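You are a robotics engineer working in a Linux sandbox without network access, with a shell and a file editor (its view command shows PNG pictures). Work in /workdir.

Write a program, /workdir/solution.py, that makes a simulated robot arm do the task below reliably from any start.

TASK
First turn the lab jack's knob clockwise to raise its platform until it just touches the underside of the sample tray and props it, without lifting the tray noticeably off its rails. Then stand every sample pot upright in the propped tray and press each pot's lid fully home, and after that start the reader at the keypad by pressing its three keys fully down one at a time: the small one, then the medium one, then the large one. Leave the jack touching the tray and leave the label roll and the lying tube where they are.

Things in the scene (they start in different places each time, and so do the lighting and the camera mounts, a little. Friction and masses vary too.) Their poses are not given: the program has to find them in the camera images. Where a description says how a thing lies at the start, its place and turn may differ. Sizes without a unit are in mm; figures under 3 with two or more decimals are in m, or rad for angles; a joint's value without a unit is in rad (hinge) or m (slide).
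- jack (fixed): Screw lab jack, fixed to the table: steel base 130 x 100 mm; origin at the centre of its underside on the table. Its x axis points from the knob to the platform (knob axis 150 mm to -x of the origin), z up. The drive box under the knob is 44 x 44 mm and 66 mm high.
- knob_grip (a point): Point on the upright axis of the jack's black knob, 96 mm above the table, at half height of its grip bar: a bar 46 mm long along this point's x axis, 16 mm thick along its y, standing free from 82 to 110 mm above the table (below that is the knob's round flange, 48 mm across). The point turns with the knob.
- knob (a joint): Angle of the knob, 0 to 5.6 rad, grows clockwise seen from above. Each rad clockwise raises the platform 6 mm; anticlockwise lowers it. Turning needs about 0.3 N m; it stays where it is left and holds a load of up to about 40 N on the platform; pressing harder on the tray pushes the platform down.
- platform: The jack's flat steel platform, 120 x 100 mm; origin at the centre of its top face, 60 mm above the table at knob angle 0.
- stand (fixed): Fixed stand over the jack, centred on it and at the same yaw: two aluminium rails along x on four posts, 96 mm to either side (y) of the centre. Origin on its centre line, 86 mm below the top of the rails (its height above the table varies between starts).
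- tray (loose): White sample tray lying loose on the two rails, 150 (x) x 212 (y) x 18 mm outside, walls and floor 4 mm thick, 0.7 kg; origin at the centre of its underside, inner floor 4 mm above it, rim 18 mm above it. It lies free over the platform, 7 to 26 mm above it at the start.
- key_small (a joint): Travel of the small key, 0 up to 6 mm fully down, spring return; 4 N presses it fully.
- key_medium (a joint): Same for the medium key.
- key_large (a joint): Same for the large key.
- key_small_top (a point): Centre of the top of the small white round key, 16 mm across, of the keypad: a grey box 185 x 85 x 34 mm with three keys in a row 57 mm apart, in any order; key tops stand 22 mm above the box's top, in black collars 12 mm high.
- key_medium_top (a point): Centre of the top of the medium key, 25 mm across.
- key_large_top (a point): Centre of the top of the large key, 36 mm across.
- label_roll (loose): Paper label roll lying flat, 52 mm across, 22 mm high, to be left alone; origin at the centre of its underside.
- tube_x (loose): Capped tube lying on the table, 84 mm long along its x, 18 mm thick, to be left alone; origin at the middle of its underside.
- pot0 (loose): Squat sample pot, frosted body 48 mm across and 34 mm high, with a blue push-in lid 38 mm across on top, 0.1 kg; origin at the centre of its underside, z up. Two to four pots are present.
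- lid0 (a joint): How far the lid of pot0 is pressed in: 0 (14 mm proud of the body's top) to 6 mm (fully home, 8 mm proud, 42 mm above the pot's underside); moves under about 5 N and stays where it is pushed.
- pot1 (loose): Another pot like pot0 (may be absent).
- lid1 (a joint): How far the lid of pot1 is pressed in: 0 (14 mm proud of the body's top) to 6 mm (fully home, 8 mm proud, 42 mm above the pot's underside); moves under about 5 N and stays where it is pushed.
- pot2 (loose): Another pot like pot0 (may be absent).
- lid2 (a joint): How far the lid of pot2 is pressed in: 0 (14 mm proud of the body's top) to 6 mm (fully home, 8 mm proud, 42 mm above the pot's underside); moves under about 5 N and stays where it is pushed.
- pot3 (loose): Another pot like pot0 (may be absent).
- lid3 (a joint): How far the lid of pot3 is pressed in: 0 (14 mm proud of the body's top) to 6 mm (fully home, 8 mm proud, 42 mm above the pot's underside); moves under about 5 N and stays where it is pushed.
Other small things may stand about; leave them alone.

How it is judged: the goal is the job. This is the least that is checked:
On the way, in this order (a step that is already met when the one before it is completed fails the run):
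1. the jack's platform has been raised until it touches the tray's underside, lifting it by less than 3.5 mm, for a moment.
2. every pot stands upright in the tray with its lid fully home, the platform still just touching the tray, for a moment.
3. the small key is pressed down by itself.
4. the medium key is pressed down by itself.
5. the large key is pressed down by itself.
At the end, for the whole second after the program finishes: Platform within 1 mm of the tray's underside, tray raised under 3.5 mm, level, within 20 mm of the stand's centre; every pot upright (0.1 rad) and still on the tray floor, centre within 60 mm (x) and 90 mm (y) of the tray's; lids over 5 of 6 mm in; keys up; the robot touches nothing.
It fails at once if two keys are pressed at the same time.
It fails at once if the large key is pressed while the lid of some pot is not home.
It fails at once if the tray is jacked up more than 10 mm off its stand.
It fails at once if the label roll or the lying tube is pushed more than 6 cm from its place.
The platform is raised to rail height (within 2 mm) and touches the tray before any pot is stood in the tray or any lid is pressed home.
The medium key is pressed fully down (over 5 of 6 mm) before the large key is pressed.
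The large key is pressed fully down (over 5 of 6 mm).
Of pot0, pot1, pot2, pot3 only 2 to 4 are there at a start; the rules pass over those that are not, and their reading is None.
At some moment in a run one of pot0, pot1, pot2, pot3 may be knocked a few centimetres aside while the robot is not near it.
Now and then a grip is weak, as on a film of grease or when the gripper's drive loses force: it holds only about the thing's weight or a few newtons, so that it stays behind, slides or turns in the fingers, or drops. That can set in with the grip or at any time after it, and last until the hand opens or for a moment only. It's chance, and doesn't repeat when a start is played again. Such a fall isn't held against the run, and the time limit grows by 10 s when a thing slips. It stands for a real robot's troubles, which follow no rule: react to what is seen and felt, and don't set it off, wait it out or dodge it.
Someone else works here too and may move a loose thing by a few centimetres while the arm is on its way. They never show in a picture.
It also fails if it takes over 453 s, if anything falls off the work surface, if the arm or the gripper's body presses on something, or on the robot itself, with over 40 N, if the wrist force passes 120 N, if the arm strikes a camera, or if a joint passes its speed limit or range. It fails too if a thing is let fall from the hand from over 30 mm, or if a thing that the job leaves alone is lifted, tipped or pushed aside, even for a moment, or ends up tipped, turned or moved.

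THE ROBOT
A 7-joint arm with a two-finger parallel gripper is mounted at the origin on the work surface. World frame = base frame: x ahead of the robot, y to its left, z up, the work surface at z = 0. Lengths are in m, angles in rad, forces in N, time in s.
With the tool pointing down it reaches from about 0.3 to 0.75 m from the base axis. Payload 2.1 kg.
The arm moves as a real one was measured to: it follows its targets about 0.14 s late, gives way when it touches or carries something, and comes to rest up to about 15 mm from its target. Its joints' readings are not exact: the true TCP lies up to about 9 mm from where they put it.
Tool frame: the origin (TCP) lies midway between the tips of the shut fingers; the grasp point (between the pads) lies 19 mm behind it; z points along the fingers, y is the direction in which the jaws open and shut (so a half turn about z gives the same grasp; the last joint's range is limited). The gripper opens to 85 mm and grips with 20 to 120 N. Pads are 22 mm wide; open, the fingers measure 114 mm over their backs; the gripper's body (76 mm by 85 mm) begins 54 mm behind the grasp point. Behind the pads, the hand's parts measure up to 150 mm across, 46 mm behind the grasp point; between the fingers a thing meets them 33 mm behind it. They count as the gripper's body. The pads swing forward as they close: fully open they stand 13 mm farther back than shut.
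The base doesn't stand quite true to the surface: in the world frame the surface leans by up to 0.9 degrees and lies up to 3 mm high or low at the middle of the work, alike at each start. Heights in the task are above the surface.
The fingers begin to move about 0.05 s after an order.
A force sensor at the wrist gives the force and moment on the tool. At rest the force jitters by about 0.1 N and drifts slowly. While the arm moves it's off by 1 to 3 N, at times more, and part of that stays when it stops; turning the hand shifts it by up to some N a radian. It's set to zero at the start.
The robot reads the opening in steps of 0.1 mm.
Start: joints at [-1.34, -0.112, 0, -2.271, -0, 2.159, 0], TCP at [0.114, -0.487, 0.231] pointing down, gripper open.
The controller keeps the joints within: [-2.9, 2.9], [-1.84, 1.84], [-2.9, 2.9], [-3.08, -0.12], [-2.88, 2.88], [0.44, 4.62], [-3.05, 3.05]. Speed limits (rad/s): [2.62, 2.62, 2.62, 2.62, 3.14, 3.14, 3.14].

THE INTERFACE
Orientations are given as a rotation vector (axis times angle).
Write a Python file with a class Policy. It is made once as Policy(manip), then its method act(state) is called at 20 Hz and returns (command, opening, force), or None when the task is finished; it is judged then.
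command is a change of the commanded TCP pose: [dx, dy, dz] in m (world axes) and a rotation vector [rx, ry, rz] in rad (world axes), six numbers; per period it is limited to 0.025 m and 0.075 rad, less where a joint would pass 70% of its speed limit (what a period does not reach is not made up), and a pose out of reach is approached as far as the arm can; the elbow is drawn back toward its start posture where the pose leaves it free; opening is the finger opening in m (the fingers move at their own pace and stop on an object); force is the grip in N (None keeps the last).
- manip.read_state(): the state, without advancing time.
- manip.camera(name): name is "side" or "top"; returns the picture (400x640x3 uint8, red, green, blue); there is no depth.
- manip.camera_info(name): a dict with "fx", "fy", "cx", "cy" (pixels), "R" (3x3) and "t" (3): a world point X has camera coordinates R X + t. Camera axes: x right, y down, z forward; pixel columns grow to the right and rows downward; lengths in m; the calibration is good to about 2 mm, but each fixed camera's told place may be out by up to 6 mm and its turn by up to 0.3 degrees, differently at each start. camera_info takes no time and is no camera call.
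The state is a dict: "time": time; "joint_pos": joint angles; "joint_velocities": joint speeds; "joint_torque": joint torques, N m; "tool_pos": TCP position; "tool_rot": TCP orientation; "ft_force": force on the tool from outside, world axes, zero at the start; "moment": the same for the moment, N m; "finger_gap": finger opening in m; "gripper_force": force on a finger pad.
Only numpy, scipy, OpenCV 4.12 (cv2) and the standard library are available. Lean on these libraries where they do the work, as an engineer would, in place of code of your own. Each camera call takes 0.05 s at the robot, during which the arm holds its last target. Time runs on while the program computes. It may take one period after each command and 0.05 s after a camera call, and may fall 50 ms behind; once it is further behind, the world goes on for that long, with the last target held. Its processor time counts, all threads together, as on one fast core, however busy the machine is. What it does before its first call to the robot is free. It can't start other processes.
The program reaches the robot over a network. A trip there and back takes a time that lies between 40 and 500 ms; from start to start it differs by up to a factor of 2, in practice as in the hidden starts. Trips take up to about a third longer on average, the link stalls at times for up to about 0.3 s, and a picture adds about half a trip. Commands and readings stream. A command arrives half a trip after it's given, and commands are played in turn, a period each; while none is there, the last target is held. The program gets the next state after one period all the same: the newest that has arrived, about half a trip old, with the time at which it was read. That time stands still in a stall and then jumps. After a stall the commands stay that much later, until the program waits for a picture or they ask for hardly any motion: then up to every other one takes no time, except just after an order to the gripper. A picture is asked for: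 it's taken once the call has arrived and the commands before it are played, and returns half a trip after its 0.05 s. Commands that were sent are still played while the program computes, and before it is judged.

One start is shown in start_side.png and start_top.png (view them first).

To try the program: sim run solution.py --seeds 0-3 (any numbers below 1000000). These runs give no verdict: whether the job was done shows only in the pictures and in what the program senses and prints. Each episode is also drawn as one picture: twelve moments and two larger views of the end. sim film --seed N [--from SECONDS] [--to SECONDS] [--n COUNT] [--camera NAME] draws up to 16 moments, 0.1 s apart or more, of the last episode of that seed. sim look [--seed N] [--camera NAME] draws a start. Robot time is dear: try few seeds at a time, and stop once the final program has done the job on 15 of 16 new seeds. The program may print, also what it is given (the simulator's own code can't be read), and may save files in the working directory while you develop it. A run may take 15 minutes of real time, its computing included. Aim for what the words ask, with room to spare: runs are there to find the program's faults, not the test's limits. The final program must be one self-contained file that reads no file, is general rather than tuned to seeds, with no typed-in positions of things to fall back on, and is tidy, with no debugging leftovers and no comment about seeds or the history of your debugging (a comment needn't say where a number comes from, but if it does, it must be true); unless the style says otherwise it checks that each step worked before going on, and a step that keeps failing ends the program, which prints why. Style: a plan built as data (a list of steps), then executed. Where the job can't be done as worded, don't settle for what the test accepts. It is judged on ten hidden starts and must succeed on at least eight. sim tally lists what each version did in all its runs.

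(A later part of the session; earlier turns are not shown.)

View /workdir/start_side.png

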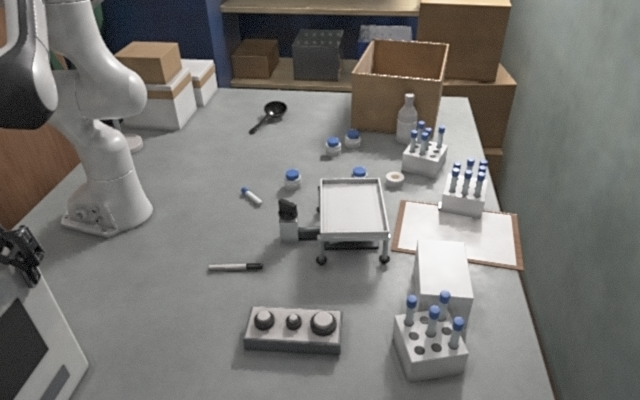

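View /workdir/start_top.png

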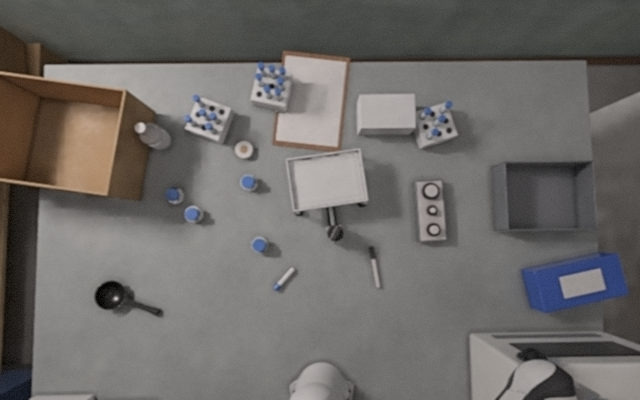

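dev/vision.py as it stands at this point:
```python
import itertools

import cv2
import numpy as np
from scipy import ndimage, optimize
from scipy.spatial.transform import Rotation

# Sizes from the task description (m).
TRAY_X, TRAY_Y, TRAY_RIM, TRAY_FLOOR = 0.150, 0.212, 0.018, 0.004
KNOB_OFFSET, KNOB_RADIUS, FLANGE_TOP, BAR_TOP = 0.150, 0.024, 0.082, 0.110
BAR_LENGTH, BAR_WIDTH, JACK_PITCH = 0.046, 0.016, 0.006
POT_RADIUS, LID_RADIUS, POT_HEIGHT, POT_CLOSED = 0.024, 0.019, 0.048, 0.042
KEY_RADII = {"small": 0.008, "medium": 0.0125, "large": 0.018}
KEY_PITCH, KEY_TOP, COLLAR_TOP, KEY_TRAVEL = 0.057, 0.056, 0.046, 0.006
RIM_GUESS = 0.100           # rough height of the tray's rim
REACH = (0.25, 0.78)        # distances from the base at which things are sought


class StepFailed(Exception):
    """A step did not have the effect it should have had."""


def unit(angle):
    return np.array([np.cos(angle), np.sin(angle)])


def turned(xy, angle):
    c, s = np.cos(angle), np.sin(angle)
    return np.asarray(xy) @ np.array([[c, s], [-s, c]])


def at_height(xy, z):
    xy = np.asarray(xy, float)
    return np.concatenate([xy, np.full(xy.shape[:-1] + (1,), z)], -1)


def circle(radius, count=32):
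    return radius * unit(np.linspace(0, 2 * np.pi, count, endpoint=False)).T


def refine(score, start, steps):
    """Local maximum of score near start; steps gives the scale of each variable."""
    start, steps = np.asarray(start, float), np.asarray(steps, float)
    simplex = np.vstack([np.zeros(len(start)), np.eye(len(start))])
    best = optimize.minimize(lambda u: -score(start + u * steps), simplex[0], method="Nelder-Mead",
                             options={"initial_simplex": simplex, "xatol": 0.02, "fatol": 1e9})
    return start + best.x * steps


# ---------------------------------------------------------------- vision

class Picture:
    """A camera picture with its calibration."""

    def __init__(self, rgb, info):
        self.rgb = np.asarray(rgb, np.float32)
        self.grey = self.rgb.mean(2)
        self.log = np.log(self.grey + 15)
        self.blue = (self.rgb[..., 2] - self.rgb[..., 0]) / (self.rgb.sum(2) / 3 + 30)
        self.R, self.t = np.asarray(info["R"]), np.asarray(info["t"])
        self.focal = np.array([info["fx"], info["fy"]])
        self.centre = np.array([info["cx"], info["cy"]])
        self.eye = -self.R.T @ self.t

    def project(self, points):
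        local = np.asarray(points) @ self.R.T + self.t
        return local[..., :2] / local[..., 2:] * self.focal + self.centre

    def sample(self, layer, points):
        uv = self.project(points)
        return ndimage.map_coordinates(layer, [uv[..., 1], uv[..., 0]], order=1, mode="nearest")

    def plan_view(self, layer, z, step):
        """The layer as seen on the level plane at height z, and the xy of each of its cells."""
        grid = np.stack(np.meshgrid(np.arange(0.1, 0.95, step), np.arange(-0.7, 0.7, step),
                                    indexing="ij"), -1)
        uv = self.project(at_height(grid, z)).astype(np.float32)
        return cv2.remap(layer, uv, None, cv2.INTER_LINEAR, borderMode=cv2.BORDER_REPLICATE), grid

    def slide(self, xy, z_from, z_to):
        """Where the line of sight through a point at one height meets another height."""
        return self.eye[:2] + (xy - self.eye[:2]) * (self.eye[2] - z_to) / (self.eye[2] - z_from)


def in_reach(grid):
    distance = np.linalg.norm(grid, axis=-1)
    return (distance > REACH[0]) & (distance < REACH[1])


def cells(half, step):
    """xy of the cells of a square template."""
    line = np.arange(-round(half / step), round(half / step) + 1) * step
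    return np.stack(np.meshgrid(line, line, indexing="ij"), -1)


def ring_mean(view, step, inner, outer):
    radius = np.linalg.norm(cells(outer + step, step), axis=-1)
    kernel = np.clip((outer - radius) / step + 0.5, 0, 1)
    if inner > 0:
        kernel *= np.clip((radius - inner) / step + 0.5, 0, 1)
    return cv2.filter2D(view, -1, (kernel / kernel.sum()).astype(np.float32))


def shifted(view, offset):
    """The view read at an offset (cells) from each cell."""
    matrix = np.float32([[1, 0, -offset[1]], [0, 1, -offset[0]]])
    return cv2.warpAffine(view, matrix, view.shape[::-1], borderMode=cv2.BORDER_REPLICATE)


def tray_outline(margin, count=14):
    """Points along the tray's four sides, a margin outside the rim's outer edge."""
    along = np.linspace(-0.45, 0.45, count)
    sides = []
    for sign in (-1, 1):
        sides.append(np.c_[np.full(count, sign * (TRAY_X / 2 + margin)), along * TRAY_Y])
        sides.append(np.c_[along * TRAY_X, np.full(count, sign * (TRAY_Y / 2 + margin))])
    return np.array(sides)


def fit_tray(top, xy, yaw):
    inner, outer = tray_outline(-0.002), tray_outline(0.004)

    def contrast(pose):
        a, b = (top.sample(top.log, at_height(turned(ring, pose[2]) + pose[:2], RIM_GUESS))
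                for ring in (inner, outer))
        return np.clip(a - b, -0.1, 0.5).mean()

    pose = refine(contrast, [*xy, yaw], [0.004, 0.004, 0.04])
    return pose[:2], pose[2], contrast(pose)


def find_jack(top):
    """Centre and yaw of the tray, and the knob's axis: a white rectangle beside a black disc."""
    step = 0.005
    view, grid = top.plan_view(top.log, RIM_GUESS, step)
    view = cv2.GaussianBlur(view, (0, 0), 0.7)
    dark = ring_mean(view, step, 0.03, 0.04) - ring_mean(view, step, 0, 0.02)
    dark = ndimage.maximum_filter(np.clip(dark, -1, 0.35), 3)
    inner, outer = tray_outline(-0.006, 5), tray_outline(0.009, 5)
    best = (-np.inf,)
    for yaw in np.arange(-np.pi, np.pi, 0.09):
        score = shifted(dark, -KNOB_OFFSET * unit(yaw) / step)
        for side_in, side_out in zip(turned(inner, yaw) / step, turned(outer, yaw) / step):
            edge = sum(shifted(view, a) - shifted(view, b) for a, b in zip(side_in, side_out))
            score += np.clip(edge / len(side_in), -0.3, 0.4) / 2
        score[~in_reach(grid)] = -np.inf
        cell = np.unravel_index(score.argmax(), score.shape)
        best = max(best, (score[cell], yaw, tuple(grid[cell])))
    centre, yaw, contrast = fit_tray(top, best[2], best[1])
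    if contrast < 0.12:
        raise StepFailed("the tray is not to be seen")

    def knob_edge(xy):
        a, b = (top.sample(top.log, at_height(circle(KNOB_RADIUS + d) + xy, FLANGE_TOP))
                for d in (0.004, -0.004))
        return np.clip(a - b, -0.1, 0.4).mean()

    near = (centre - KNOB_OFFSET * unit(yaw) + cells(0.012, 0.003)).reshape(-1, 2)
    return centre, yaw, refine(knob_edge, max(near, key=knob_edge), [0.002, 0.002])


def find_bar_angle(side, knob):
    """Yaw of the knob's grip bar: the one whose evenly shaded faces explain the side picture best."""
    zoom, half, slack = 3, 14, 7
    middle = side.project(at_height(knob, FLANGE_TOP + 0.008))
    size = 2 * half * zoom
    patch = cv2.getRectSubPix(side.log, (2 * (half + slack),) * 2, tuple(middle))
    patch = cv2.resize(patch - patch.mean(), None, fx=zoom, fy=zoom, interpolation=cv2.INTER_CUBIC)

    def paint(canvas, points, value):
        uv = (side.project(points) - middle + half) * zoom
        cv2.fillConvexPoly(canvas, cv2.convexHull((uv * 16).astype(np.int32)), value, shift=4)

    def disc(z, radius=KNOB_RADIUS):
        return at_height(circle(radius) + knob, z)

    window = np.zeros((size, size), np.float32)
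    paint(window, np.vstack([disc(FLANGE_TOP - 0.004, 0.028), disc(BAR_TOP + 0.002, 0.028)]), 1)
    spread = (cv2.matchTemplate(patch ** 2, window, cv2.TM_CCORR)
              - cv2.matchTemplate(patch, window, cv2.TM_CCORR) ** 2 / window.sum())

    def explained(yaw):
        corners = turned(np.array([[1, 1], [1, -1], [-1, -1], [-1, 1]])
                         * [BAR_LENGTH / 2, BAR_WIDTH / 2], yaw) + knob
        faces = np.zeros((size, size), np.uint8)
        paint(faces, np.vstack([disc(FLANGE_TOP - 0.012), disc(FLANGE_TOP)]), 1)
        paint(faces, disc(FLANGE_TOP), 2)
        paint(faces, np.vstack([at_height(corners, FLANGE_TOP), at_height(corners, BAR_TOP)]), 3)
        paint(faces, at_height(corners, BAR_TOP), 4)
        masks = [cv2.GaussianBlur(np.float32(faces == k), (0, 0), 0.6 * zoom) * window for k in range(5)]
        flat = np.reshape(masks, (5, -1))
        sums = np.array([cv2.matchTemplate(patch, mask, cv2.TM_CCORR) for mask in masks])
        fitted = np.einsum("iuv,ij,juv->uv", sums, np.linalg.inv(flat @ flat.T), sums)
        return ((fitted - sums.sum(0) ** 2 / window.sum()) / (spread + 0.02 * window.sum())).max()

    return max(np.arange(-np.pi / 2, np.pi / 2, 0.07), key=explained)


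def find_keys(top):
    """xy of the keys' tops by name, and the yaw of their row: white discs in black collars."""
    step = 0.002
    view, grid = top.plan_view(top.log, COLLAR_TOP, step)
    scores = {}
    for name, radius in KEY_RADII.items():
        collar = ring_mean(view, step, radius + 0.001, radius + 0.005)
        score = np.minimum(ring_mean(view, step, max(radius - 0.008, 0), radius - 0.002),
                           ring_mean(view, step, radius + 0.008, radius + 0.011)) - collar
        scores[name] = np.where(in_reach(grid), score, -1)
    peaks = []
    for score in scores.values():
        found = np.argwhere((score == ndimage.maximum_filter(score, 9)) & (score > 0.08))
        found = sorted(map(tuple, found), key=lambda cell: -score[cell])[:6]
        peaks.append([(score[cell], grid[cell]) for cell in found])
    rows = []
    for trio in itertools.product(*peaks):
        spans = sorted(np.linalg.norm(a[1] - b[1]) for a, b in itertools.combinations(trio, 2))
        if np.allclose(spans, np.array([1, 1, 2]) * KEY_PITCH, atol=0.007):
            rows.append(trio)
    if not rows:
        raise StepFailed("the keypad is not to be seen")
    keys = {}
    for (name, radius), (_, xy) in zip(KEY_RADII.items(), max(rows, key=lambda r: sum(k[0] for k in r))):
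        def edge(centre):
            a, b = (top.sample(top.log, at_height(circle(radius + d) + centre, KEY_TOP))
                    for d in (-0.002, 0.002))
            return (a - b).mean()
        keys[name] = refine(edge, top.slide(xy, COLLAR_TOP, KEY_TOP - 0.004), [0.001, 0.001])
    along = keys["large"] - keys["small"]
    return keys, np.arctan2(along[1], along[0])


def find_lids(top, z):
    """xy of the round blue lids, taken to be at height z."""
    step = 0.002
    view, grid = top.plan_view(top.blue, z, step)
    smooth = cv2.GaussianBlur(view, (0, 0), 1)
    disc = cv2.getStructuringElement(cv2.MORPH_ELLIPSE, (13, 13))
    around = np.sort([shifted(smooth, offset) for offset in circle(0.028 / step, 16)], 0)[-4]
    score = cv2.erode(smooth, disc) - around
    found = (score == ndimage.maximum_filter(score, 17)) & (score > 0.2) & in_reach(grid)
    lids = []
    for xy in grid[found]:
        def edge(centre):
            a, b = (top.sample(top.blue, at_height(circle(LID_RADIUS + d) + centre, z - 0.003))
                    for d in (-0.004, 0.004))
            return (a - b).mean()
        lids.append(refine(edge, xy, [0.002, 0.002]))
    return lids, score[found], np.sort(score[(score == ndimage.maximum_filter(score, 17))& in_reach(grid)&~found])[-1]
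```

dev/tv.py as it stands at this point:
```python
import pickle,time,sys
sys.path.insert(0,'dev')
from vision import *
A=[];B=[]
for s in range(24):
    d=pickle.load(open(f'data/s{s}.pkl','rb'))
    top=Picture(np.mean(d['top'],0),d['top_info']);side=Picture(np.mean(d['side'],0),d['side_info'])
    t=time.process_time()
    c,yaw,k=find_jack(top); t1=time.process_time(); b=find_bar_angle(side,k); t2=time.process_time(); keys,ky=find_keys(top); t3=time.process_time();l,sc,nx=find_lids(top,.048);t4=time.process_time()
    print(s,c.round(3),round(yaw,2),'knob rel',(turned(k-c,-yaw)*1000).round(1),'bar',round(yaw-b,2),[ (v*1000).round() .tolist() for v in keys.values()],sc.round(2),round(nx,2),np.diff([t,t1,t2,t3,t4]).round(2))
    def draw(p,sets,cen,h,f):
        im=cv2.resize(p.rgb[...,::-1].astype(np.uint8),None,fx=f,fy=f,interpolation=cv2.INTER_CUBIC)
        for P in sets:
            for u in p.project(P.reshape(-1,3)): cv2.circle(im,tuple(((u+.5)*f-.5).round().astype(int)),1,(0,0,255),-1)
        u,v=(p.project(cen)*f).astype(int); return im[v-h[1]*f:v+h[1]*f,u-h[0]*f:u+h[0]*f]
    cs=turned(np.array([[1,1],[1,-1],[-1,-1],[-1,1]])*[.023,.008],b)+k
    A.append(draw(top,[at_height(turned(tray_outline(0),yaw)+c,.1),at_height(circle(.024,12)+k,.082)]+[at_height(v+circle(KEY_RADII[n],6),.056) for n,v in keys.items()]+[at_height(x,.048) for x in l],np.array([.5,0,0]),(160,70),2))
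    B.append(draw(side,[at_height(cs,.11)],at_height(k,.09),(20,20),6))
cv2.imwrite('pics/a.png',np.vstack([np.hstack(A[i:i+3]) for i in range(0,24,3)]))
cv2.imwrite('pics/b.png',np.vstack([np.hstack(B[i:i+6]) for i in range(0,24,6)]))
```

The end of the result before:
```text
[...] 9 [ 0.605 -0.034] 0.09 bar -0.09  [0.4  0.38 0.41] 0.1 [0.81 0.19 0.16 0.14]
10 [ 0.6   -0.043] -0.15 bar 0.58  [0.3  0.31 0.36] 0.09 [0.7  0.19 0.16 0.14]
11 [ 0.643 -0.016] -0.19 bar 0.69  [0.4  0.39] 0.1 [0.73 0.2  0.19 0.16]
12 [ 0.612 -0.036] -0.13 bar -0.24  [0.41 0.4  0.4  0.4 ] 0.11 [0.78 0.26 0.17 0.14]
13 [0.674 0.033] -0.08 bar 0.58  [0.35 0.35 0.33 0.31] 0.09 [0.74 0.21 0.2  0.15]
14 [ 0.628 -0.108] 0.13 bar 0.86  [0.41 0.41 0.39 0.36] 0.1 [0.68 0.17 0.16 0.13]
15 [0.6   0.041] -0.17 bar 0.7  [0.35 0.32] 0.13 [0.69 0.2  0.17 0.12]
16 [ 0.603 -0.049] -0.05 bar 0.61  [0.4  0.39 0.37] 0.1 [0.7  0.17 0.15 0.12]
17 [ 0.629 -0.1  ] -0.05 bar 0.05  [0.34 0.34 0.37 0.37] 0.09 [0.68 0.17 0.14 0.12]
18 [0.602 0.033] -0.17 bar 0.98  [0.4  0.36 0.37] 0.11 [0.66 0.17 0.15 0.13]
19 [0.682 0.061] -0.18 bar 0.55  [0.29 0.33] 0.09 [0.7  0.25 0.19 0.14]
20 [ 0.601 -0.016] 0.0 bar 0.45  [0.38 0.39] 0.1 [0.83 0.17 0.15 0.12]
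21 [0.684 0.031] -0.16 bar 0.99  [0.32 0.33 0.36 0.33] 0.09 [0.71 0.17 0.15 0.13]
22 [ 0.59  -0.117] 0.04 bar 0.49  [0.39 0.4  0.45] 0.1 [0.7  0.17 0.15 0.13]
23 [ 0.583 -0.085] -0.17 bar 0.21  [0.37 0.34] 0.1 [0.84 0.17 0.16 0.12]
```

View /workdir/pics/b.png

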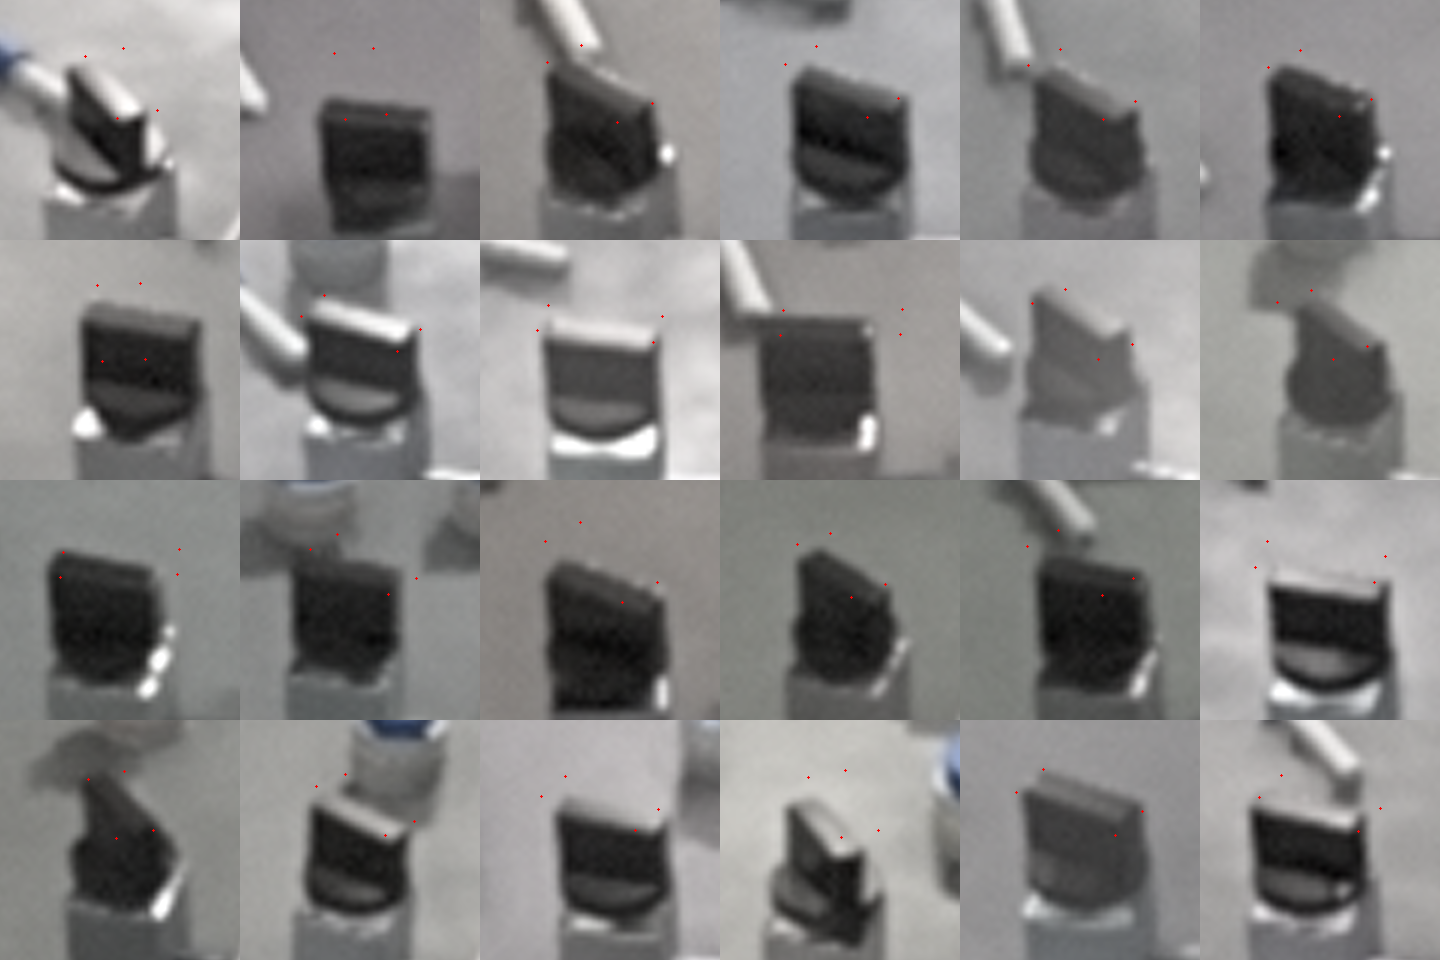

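```bash
cd /workdir; python3 - <<'E'
s=open('/workdir/dev/vision.py').read()
a=s.index("def find_bar_angle"); b=s.index("def find_keys")
s=s[:a]+'''def find_bar_angle(side, knob):
    """Yaw of the knob's grip bar: the one whose edges lie along the edges in the side picture."""
    slopes = np.array([cv2.Scharr(side.log, -1, 1, 0), cv2.Scharr(side.log, -1, 0, 1)]) / 32
    slopes /= np.linalg.norm(slopes, axis=0) + 0.06
    offsets = cells(7, 0.5).reshape(-1, 1, 2)       # pixels of calibration error

    def fit(yaw):
        corners = turned(np.array([[1, 1], [1, -1], [-1, -1], [-1, 1]])
                         * [BAR_LENGTH / 2, BAR_WIDTH / 2], yaw) + knob
        upper, lower = (side.project(at_height(corners, z)) for z in (BAR_TOP, FLANGE_TOP))
        edges = [(upper[k - 1], upper[k]) for k in range(4)]
        edges += [(upper[k], lower[k]) for k in (upper[:, 0].argmin(), upper[:, 0].argmax())]
        total = 0
        for a, b in edges:
            length = np.linalg.norm(b - a)
            along = (b - a) / length
            uv = a + np.linspace(0.1, 0.9, 8)[:, None] * (b - a) + offsets
            gu, gv = (ndimage.map_coordinates(g, [uv[..., 1], uv[..., 0]], order=1) for g in slopes)
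            total += length * (np.abs((gu * along[1] - gv * along[0]).mean(1))
                               - np.abs(gu * along[0] + gv * along[1]).mean(1))
        global OFF; OFF=offsets[total.argmax()]
        return total.max()

    y= max(np.arange(-np.pi / 2, np.pi / 2, 0.07), key=fit);fit(y);side.centre=side.centre+OFF[0];return y


'''+s[b:]
open('/workdir/dev/vision.py','w').write(s)
E
python3 dev/tv.py | sed 's/knob rel.*bar/bar/; s/\[\[.*//'
```

View /workdir/pics/b.png

```text
0 [ 0.591 -0.034] -0.22 bar 0.72 
1 [0.601 0.025] 0.18 bar 0.21 
2 [ 0.572 -0.112] -0.18 bar 0.34 
3 [ 0.618 -0.054] 0.02 bar 0.33 
4 [ 0.613 -0.095] -0.18 bar 0.41 
5 [ 0.578 -0.022] -0.1 bar 0.49 
6 [ 0.591 -0.113] -0.03 bar -0.0 
7 [ 0.619 -0.042] -0.12 bar 0.33 
8 [ 0.609 -0.045] 0.1 bar 0.2 
9 [ 0.605 -0.034] 0.09 bar -0.23 
10 [ 0.6   -0.043] -0.15 bar 0.51 
11 [ 0.643 -0.016] -0.19 bar 0.62 
12 [ 0.612 -0.036] -0.13 bar 0.04 
13 [0.674 0.033] -0.08 bar -0.05 
14 [ 0.628 -0.108] 0.13 bar 0.65 
15 [0.6   0.041] -0.17 bar 0.49 
16 [ 0.603 -0.049] -0.05 bar 0.12 
17 [ 0.629 -0.1  ] -0.05 bar -0.3 
18 [0.602 0.033] -0.17 bar 0.84 
19 [0.682 0.061] -0.18 bar 0.41 
20 [ 0.601 -0.016] 0.0 bar 0.38 
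21 [0.684 0.031] -0.16 bar 0.85 
22 [ 0.59  -0.117] 0.04 bar 0.42 
23 [ 0.583 -0.085] -0.17 bar 0.21
```

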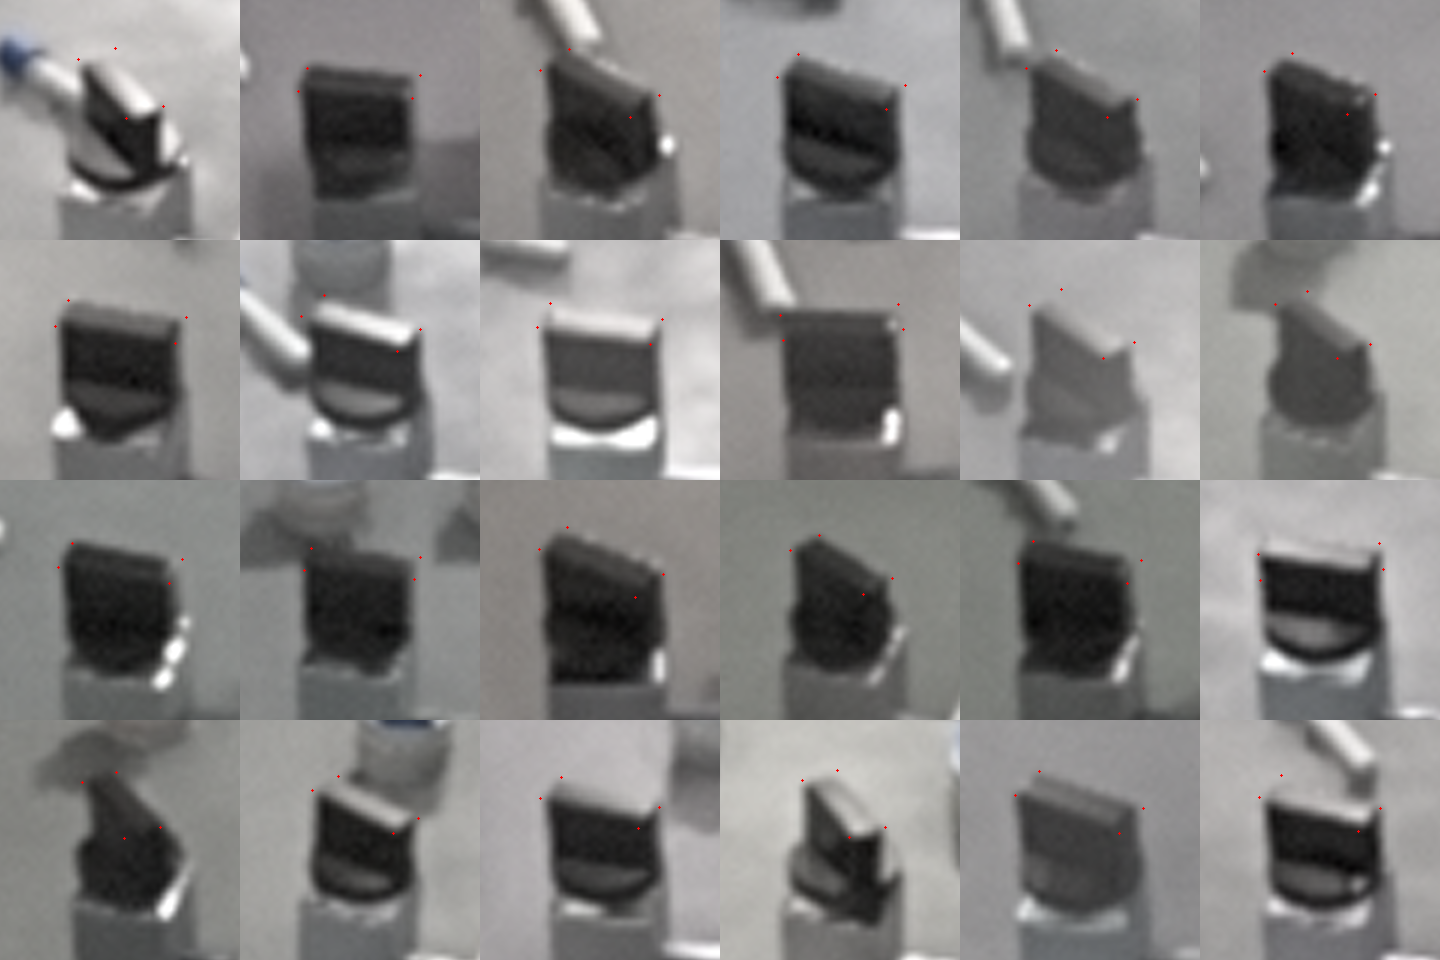

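```bash
cd /workdir; python3 - <<'E'
s=open('/workdir/dev/vision.py').read()
s=s.replace("        global OFF; OFF=offsets[total.argmax()]\n","").replace("    y= max(np.arange(-np.pi / 2, np.pi / 2, 0.07), key=fit);fit(y);side.centre=side.centre+OFF[0];return y","    return max(np.arange(-np.pi / 2, np.pi / 2, 0.07), key=fit)")
s=s[:s.index("    return lids, score")]+"    return lids\n"
open('/workdir/dev/vision.py','w').write(s)
E
cat > dev/e1_tail.py <<'E'

import pickle
def down(yaw): return Rotation.from_euler('z',yaw)*Rotation.from_euler('x',np.pi)
class Policy:
    def __init__(s,m):
        s.m=m; s.g=s.run(); s.log=[]; s.pics=[]; s.open=.085; s.force=40; s.tag=''
    def act(s,st):
        s.st=st
        if not s.log: s.p=st['tool_pos'].copy(); s.yaw=-1.34
        s.log.append(dict(st,cmd=np.r_[s.p,s.yaw],tag=s.tag))
        c=next(s.g,None)
        if c is None: pickle.dump((s.log,s.pics),open('/workdir/data/e1.pkl','wb')); return None
        return c,s.open,s.force
    def step(s,d,dy=0):
        s.p=s.p+d; s.yaw+=dy; return np.r_[d,0,0,dy]
    def wait(s,t):
        for i in range(int(t*20)): yield np.zeros(6)
    def move(s,p,yaw,T):
        d=np.array(p)-s.p; dy=yaw-s.yaw; n=int(T*20); u=np.linspace(0,1,n+1); w=np.diff(u*u*(3-2*u))
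        for k in w: yield s.step(d*k,dy*k)
    def pic(s,c):
        im=s.m.camera(c); s.pics.append((c,im,s.m.camera_info(c),len(s.log),s.tag)); return Picture(im,s.m.camera_info(c))
    def fix(s,p,n=3):
        for i in range(n):
            yield from s.wait(1.2)
            e=np.array(p)-s.st['tool_pos']; print(s.tag,'err',(e*1000).round(1),'cmd-pos',((s.p-s.st['tool_pos'])*1000).round(1),s.st['ft_force'].round(1),(Rotation.from_rotvec(s.st['tool_rot'])*down(s.yaw).inv()).as_rotvec().round(3))
            yield from s.move(s.p+e,s.yaw,.3)
    def run(s):
        top=s.pic('top'); side=s.pic('side')
        c,yaw,k=find_jack(top); b=find_bar_angle(side,k); print(c,yaw,k,b)
        yield from s.move(s.p+[0,0,.05],s.yaw,1)
        s.open=0
        Y=b+np.pi
        yield from s.move([*k,.25],Y,5)
        yield from s.move([*k,.14],Y,1.5)
        s.tag='hover'; yield from s.fix([*k,.14],4)
        s.tag='touch'; f0=s.st['ft_force'][2]
        while s.st['ft_force'][2]-f0<5 and s.st['tool_pos'][2]>.085: yield s.step(np.array([0,0,-.0004]))
        yield from s.wait(1.5); print('touch',s.st['tool_pos'],s.st['ft_force']); z=s.st['tool_pos'][2]
        s.pic('side')
        s.tag='up'
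        yield from s.move(s.p+[0,0,.03],Y,1); s.open=.06
        yield from s.fix([*k,z+.02],2)
        yield from s.move(s.p+[0,0,-.038],Y,1.5)
        yield from s.fix([*k,z-.018],2)
        s.tag='close'; s.open=0; yield from s.wait(2.5); print(s.st['finger_gap'],s.st['ft_force'],s.st['joint_pos'])
        s.tag='turn'
        for i in range(22):
            s.pic('side')
            for j in range(10):
                yield s.step(np.zeros(3),-.02)
            yield from s.wait(.3)
E
cat dev/vision.py dev/e1_tail.py > dev/e1.py; time sim run dev/e1.py --seeds 3
```

```text
seed 3: ran (67.02 s, 0.73 s of it while the program computed)
  peaks (forces smoothed over 0.04 s; joint_speed as a share of its limit): {'wrist_N': 9.78, 'joint_speed': 0.27}; upsets: ['pot0 was moved 25 mm at 31.3 s', 'pot3 knocked at 36.9 s']
  printed:
    [ 0.61805606 -0.05392256] 0.024130360627832803 [ 0.46748733 -0.05803382] -0.31079632679489544
    hover err [ 0.  -1.1 -0.3] cmd-pos [ 0.  -1.1 -0.3] [-0.8 -2.6 -0.2] [ 0.007  0.007 -0.014]
    hover err [ 0.1 -0.3 -0.3] cmd-pos [ 0.1 -1.3 -0.6] [-0.8 -2.6 -0.4] [ 0.007  0.007 -0.016]
    hover err [ 0.  -0.1 -0.3] cmd-pos [ 0.1 -1.4 -0.9] [-0.9 -2.6 -0.5] [ 0.008  0.006 -0.016]
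    hover err [-0.1 -0.  -0.4] cmd-pos [ 0.1 -1.4 -1.3] [-1.  -2.6 -0.5] [ 0.008  0.006 -0.016]
    touch [ 0.46813932 -0.05804473  0.11218516] [-4.27378103 -2.2673493   8.78979744]
    up err [-2.5  0.2 10. ] cmd-pos [-2.5 -1.2  8.5] [-0.7 -2.4 -0.3] [ 0.007 -0.001 -0.017]
    up err [-0.7  0.1 -0.6] cmd-pos [-3.1 -1.1  7.9] [-0.6 -2.6 -0.5] [ 0.007 -0.001 -0.017]
    up err [ 2.6 -0.3 -9.5] cmd-pos [-0.5 -1.4 -1.6] [-0.7 -2.7 -0.3] [ 0.008  0.006 -0.017]
    up err [ 1.4 -0.2  1.1] cmd-pos [ 0.9 -1.7 -0.5] [-0.6 -2.6  0.1] [ 0.008  0.006 -0.017]
    0.01508 [-1.2866716   1.54502029  2.73244236] [-0.12784261  0.05078326  0.01631814 -2.48895079  0.01089577  2.53779834
     -2.95036997]
seed 3 drawn, picture: /workdir/pics/film_27_3.png
1 run

real	1m15.356s
user	0m0.032s
sys	0m0.008s
```

```bash
cd /workdir; python3 -c "import matplotlib; print(matplotlib.__version__)"; cat > dev/plot.py <<'E'
import cv2,numpy as np
def plot(fn,t,rows,W=1700,H=190):
    out=[]
    for name,Y in rows:
        Y=np.array(Y,float).reshape(len(t),-1); im=np.full((H,W,3),255,np.uint8); lo,hi=np.nanmin(Y),np.nanmax(Y); hi+=1e-9
        x=(np.array(t)-t[0])/(t[-1]-t[0])*(W-80)+70
        for v in np.linspace(lo,hi,5):
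            y=int(H-12-(v-lo)/(hi-lo)*(H-24)); cv2.line(im,(70,y),(W,y),(225,)*3); cv2.putText(im,'%.4g'%v,(0,y+4),0,.42,(0,0,0))
        for tt in np.linspace(t[0],t[-1],13):
            xx=int((tt-t[0])/(t[-1]-t[0])*(W-80)+70); cv2.line(im,(xx,0),(xx,H),(225,)*3); cv2.putText(im,'%.1f'%tt,(xx,H-1),0,.4,(0,0,0))
        for k in range(Y.shape[1]):
            cv2.polylines(im,[np.c_[x,H-12-(Y[:,k]-lo)/(hi-lo)*(H-24)].astype(np.int32)],False,[(0,0,220),(0,150,0),(220,0,0),(0,0,0),(200,0,200),(0,160,200),(120,120,0)][k],1,cv2.LINE_AA)
        cv2.putText(im,name,(80,14),0,.55,(0,0,0)); out.append(im)
    cv2.imwrite(fn,np.vstack(out))
E
cat > dev/p1.py <<'E'
import pickle,sys; sys.path.insert(0,'dev')
from plot import *
L,P=pickle.load(open('data/e1.pkl','rb'))
g=lambda k:np.array([l[k] for l in L])
t=g('time')
plot('pics/a.png',t,[('cmd-pos',np.clip((g('cmd')[:,:3]-g('tool_pos'))*1000,-15,15)),('z',np.clip(np.c_[g('cmd')[:,2],g('tool_pos')[:,2]],0,.15)),('xy',np.clip(g('tool_pos')[:,:2]-g('tool_pos')[-1,:2],-.006,.006)*1000),('F',g('ft_force')),('M',g('moment')),('Mz',g('moment')[:,2]),('gap',g('finger_gap')),('gf',g('gripper_force')),('j7',g('joint_pos')[:,6]),('tau7',g('joint_torque')[:,6])])
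E
python3 dev/p1.py
```

View /workdir/pics/a.png

View /workdir/pics/film_27_3.png

```text
Traceback (most recent call last):
  File "<string>", line 1, in <module>
    import matplotlib; print(matplotlib.__version__)
    ^^^^^^^^^^^^^^^^^
ModuleNotFoundError: No module named 'matplotlib'
```

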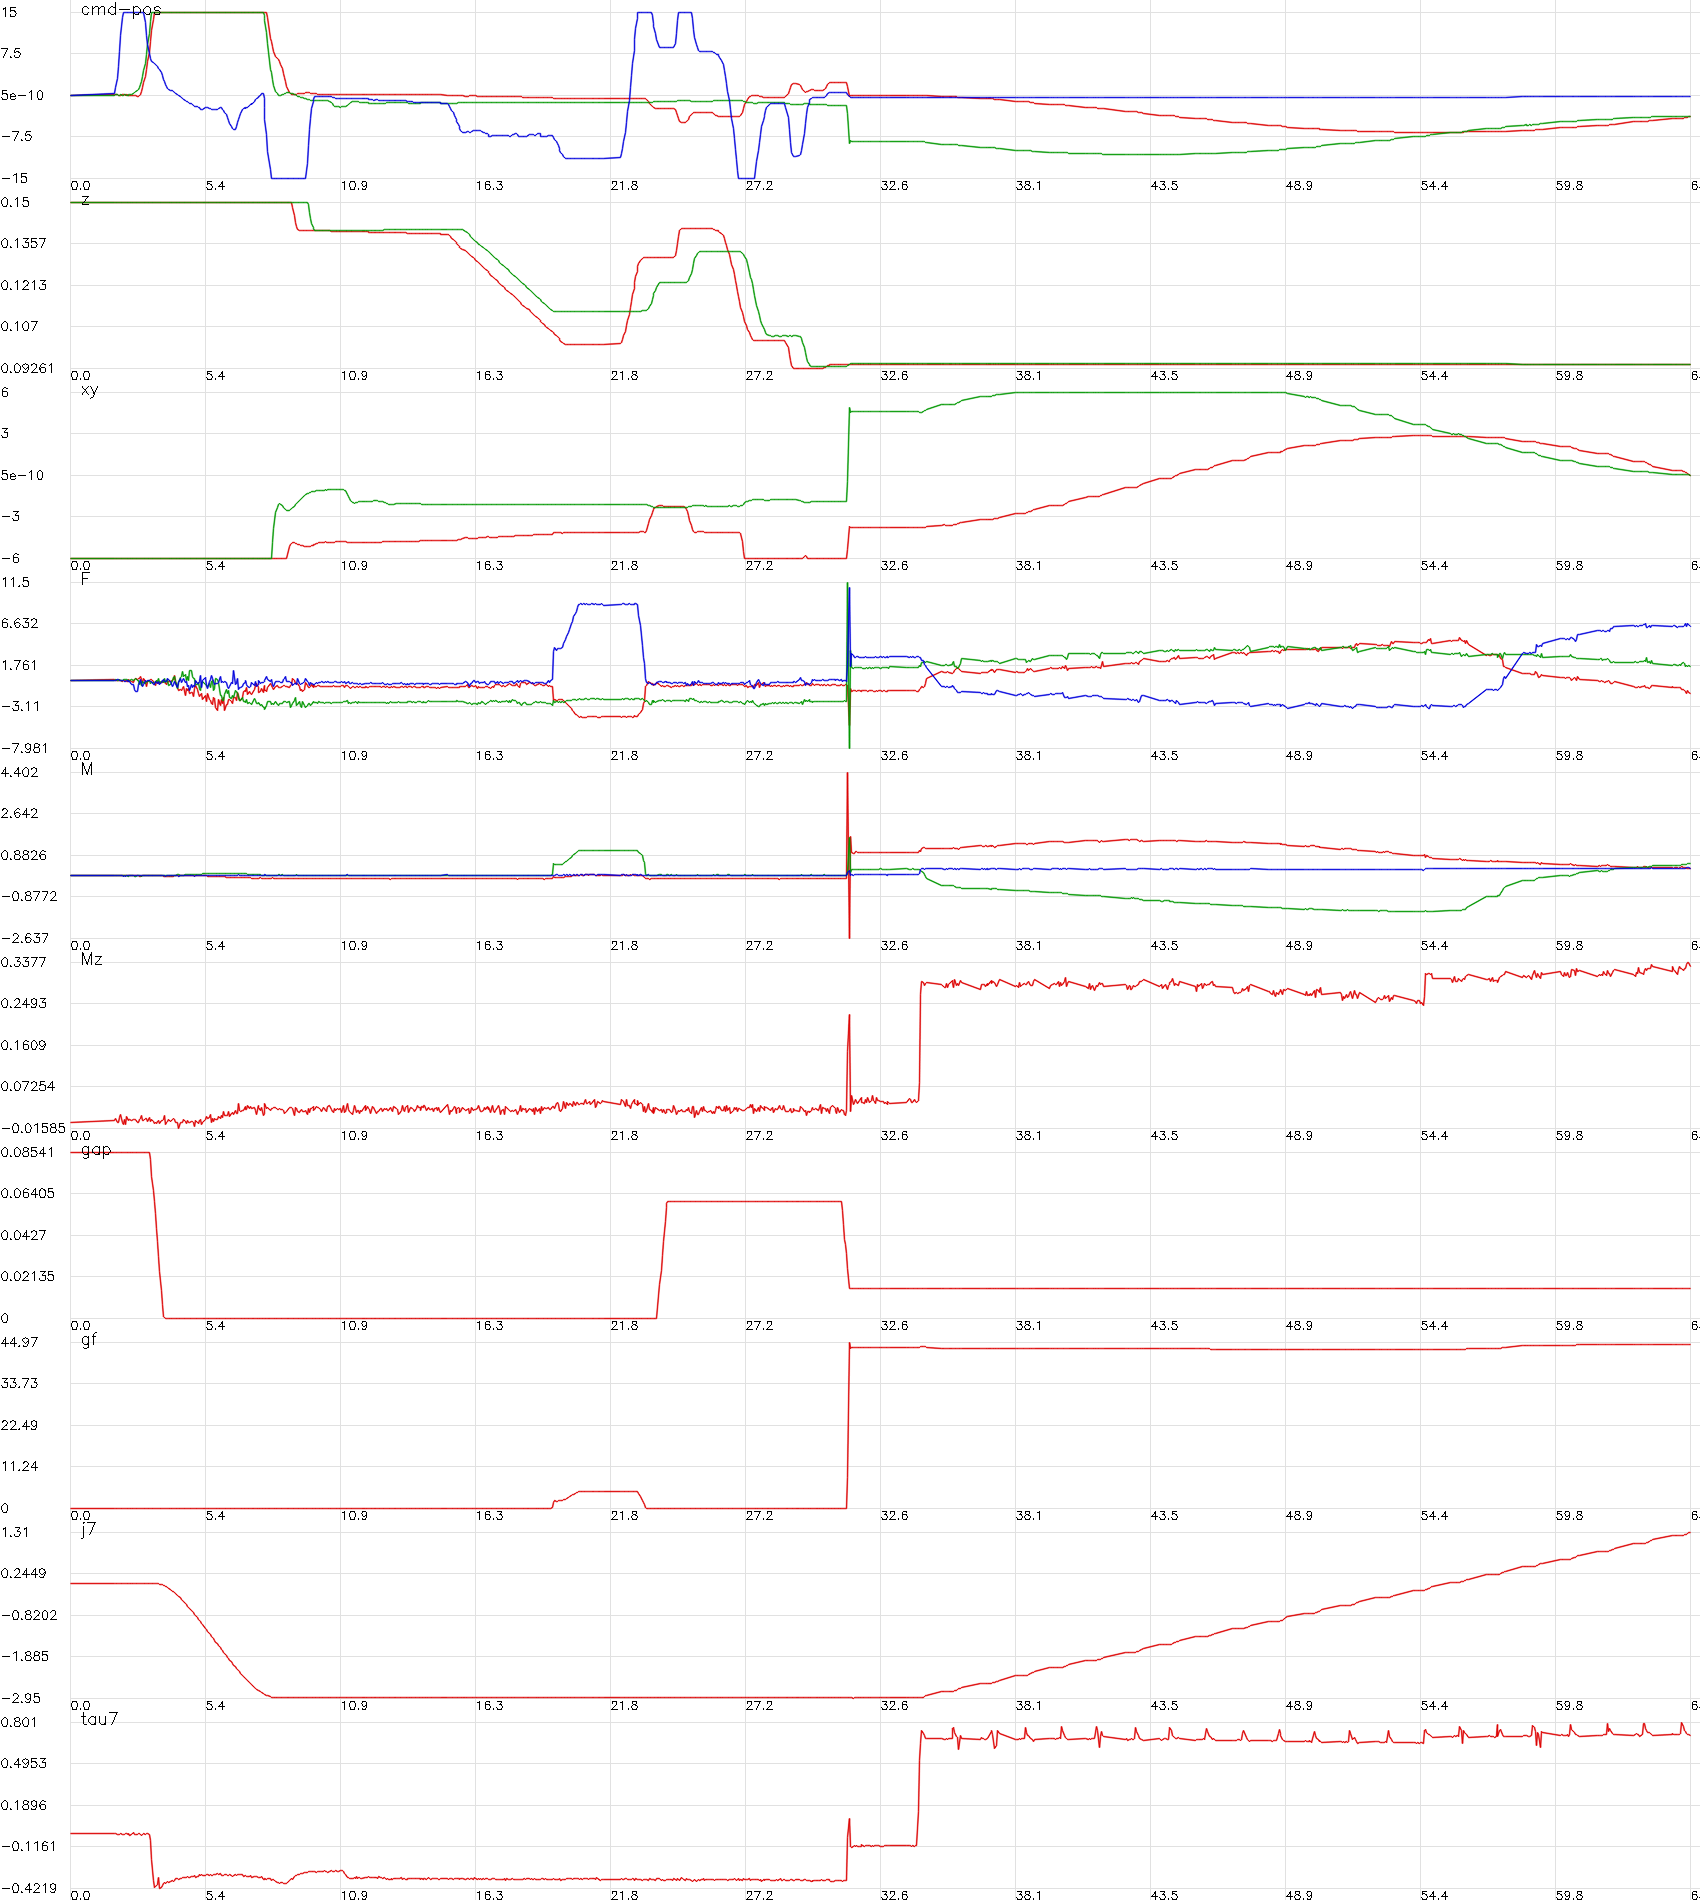

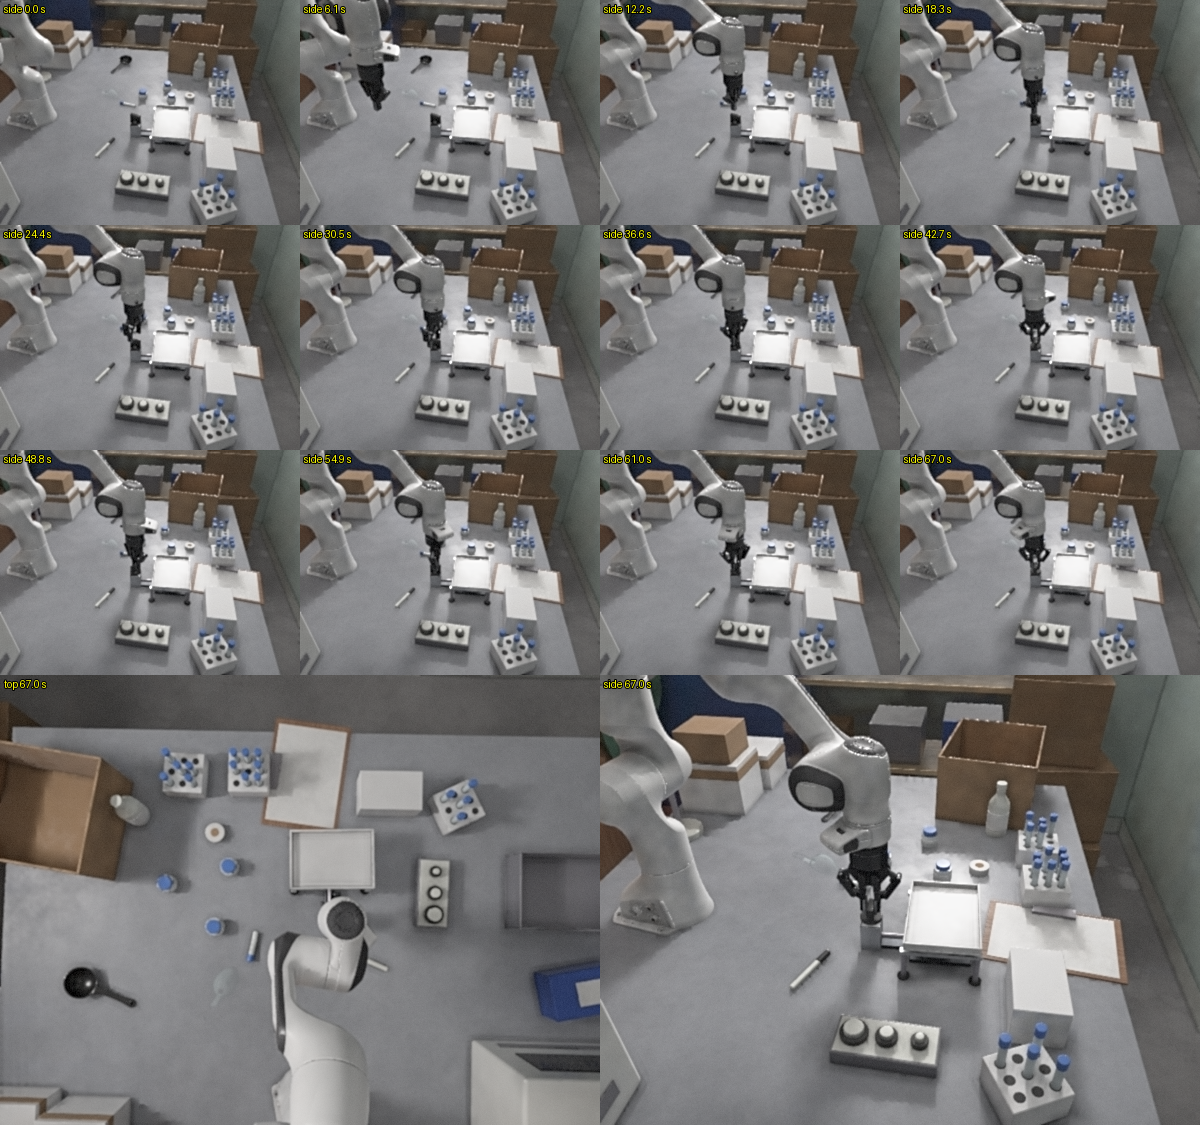

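```bash
cd /workdir; cat >> dev/vision.py <<'E'


class TrayGauge:
    """Measures how far the tray has risen since a first side picture, to a fraction of a pixel."""

    def __init__(self, side, centre, yaw):
        def rim(margin, z):
            return at_height(turned(tray_outline(margin, 40), yaw) + centre, z)

        def contrast(shift):
            a, b = (ndimage.map_coordinates(side.log, (side.project(rim(m, RIM_GUESS)) + shift).T[::-1],
                                            order=1) for m in (-0.002, 0.006))
            return np.clip(a - b, -0.1, 0.4).mean()

        shift = max(cells(9, 1).reshape(-1, 2), key=contrast)
        mask = np.zeros(side.log.shape, np.uint8)
        for line in side.project(rim(-0.002, RIM_GUESS)) + shift:
            cv2.polylines(mask, [np.int32(line.round())], False, 1, 4)
        self.rows, self.columns = np.nonzero(mask)
        low, high = side.project(np.array([[*centre, RIM_GUESS], [*centre, RIM_GUESS + 0.001]]))
        self.pixels_per_metre = (high - low) / 0.001
        self.first = self.detail(side)[self.rows, self.columns]
        self.mask = mask

    @staticmethod
    def detail(side):
        return cv2.GaussianBlur(side.log, (0, 0), 0.8) - cv2.GaussianBlur(side.log, (0, 0), 2)

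    def lift(self, side):
        detail = ndimage.spline_filter(self.detail(side))
        lifts = np.arange(-0.002, 0.008, 0.0001)
        du, dv = np.outer(self.pixels_per_metre, lifts)[..., None]
        seen = ndimage.map_coordinates(detail, [self.rows + dv, self.columns + du], prefilter=False)
        return lifts[np.log1p(((seen - self.first) / 0.015) ** 2).sum(1).argmin()]
E
cat > dev/p2.py <<'E'
import pickle,sys,time; sys.path.insert(0,'dev')
from vision import *
L,P=pickle.load(open('data/e1.pkl','rb'))
top=Picture(*P[0][1:3]); c,yaw,k=find_jack(top)
G=TrayGauge(Picture(*P[1][1:3]),c,yaw);G2=TrayGauge(Picture(*P[3][1:3]),c,yaw)
for p in P[1:]:
    t=time.process_time(); l=L[min(p[3]+2,len(L)-1)]; print(p[4],round(l['time'],1),l['joint_pos'][6].round(3),l['moment'][2].round(3),[round(g.lift(Picture(*p[1:3]))*1000,1) for g in(G,G2)],round(time.process_time()-t,2))
im=P[-1][1].copy(); im[G.mask>0,0]=255; cv2.imwrite('pics/a.png',cv2.resize(np.hstack([im[140:300,260:450,::-1],P[-1][1][140:300,260:450,::-1]]),None,fx=4,fy=4))
T=[l for l in L if l['tag']=='turn']
Y=np.array([Rotation.from_rotvec(l['tool_rot']).as_matrix()[:2,1] for l in T]); p=np.array([l['tool_pos'][:2] for l in T])
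for n in (100,150,250,len(T)):
  cc=np.linalg.lstsq(Y[:n],(Y*p).sum(1)[:n],rcond=None)[0]; print((cc-k)*1000,np.std((Y*(p-cc)).sum(1)[:n])*1000)
E
python3 dev/p2.py
```

View /workdir/pics/a.png

```text
 1.9 -0.0 -0.005 [np.float64(0.0), np.float64(0.0)] 0.05
touch 22.3 -2.949 0.042 [np.float64(0.0), np.float64(0.0)] 0.05
turn 33.9 -2.95 0.044 [np.float64(0.0), np.float64(0.0)] 0.05
turn 35.3 -2.782 0.283 [np.float64(0.0), np.float64(0.0)] 0.05
turn 36.8 -2.581 0.29 [np.float64(0.0), np.float64(0.0)] 0.05
turn 38.2 -2.38 0.283 [np.float64(0.0), np.float64(0.0)] 0.05
turn 39.6 -2.18 0.29 [np.float64(0.0), np.float64(0.0)] 0.05
turn 41.1 -1.979 0.292 [np.float64(0.0), np.float64(0.0)] 0.05
turn 42.6 -1.779 0.279 [np.float64(-0.1), np.float64(0.0)] 0.05
turn 44.0 -1.579 0.282 [np.float64(0.0), np.float64(0.0)] 0.05
turn 45.4 -1.379 0.29 [np.float64(0.0), np.float64(0.0)] 0.05
turn 46.9 -1.179 0.271 [np.float64(0.0), np.float64(0.0)] 0.05
turn 48.4 -0.979 0.271 [np.float64(0.0), np.float64(0.0)] 0.05
turn 49.8 -0.78 0.275 [np.float64(0.0), np.float64(0.0)] 0.05
turn 51.2 -0.58 0.256 [np.float64(0.0), np.float64(0.0)] 0.05
turn 52.7 -0.381 0.261 [np.float64(0.0), np.float64(0.0)] 0.05
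turn 54.2 -0.182 0.249 [np.float64(0.0), np.float64(0.0)] 0.05
turn 55.7 0.016 0.293 [np.float64(0.9), np.float64(0.9)] 0.05
turn 57.2 0.215 0.302 [np.float64(2.1), np.float64(2.1)] 0.05
turn 58.7 0.414 0.304 [np.float64(3.3), np.float64(3.3)] 0.05
turn 60.2 0.613 0.307 [np.float64(4.5), np.float64(4.5)] 0.05
turn 61.7 0.812 0.309 [np.float64(5.8), np.float64(5.8)] 0.05
turn 63.1 1.012 0.316 [np.float64(7.2), np.float64(7.3)] 0.05
turn 64.6 1.211 0.322 [np.float64(7.9), np.float64(7.9)] 0.05
[4.21591532 5.65997811] 0.014502440331858374
[4.18590088 5.68772209] 0.018411920096797124
[4.19271756 5.64786009] 0.031008164505932724
[4.20621802 5.63666685] 0.04432171867672057
```

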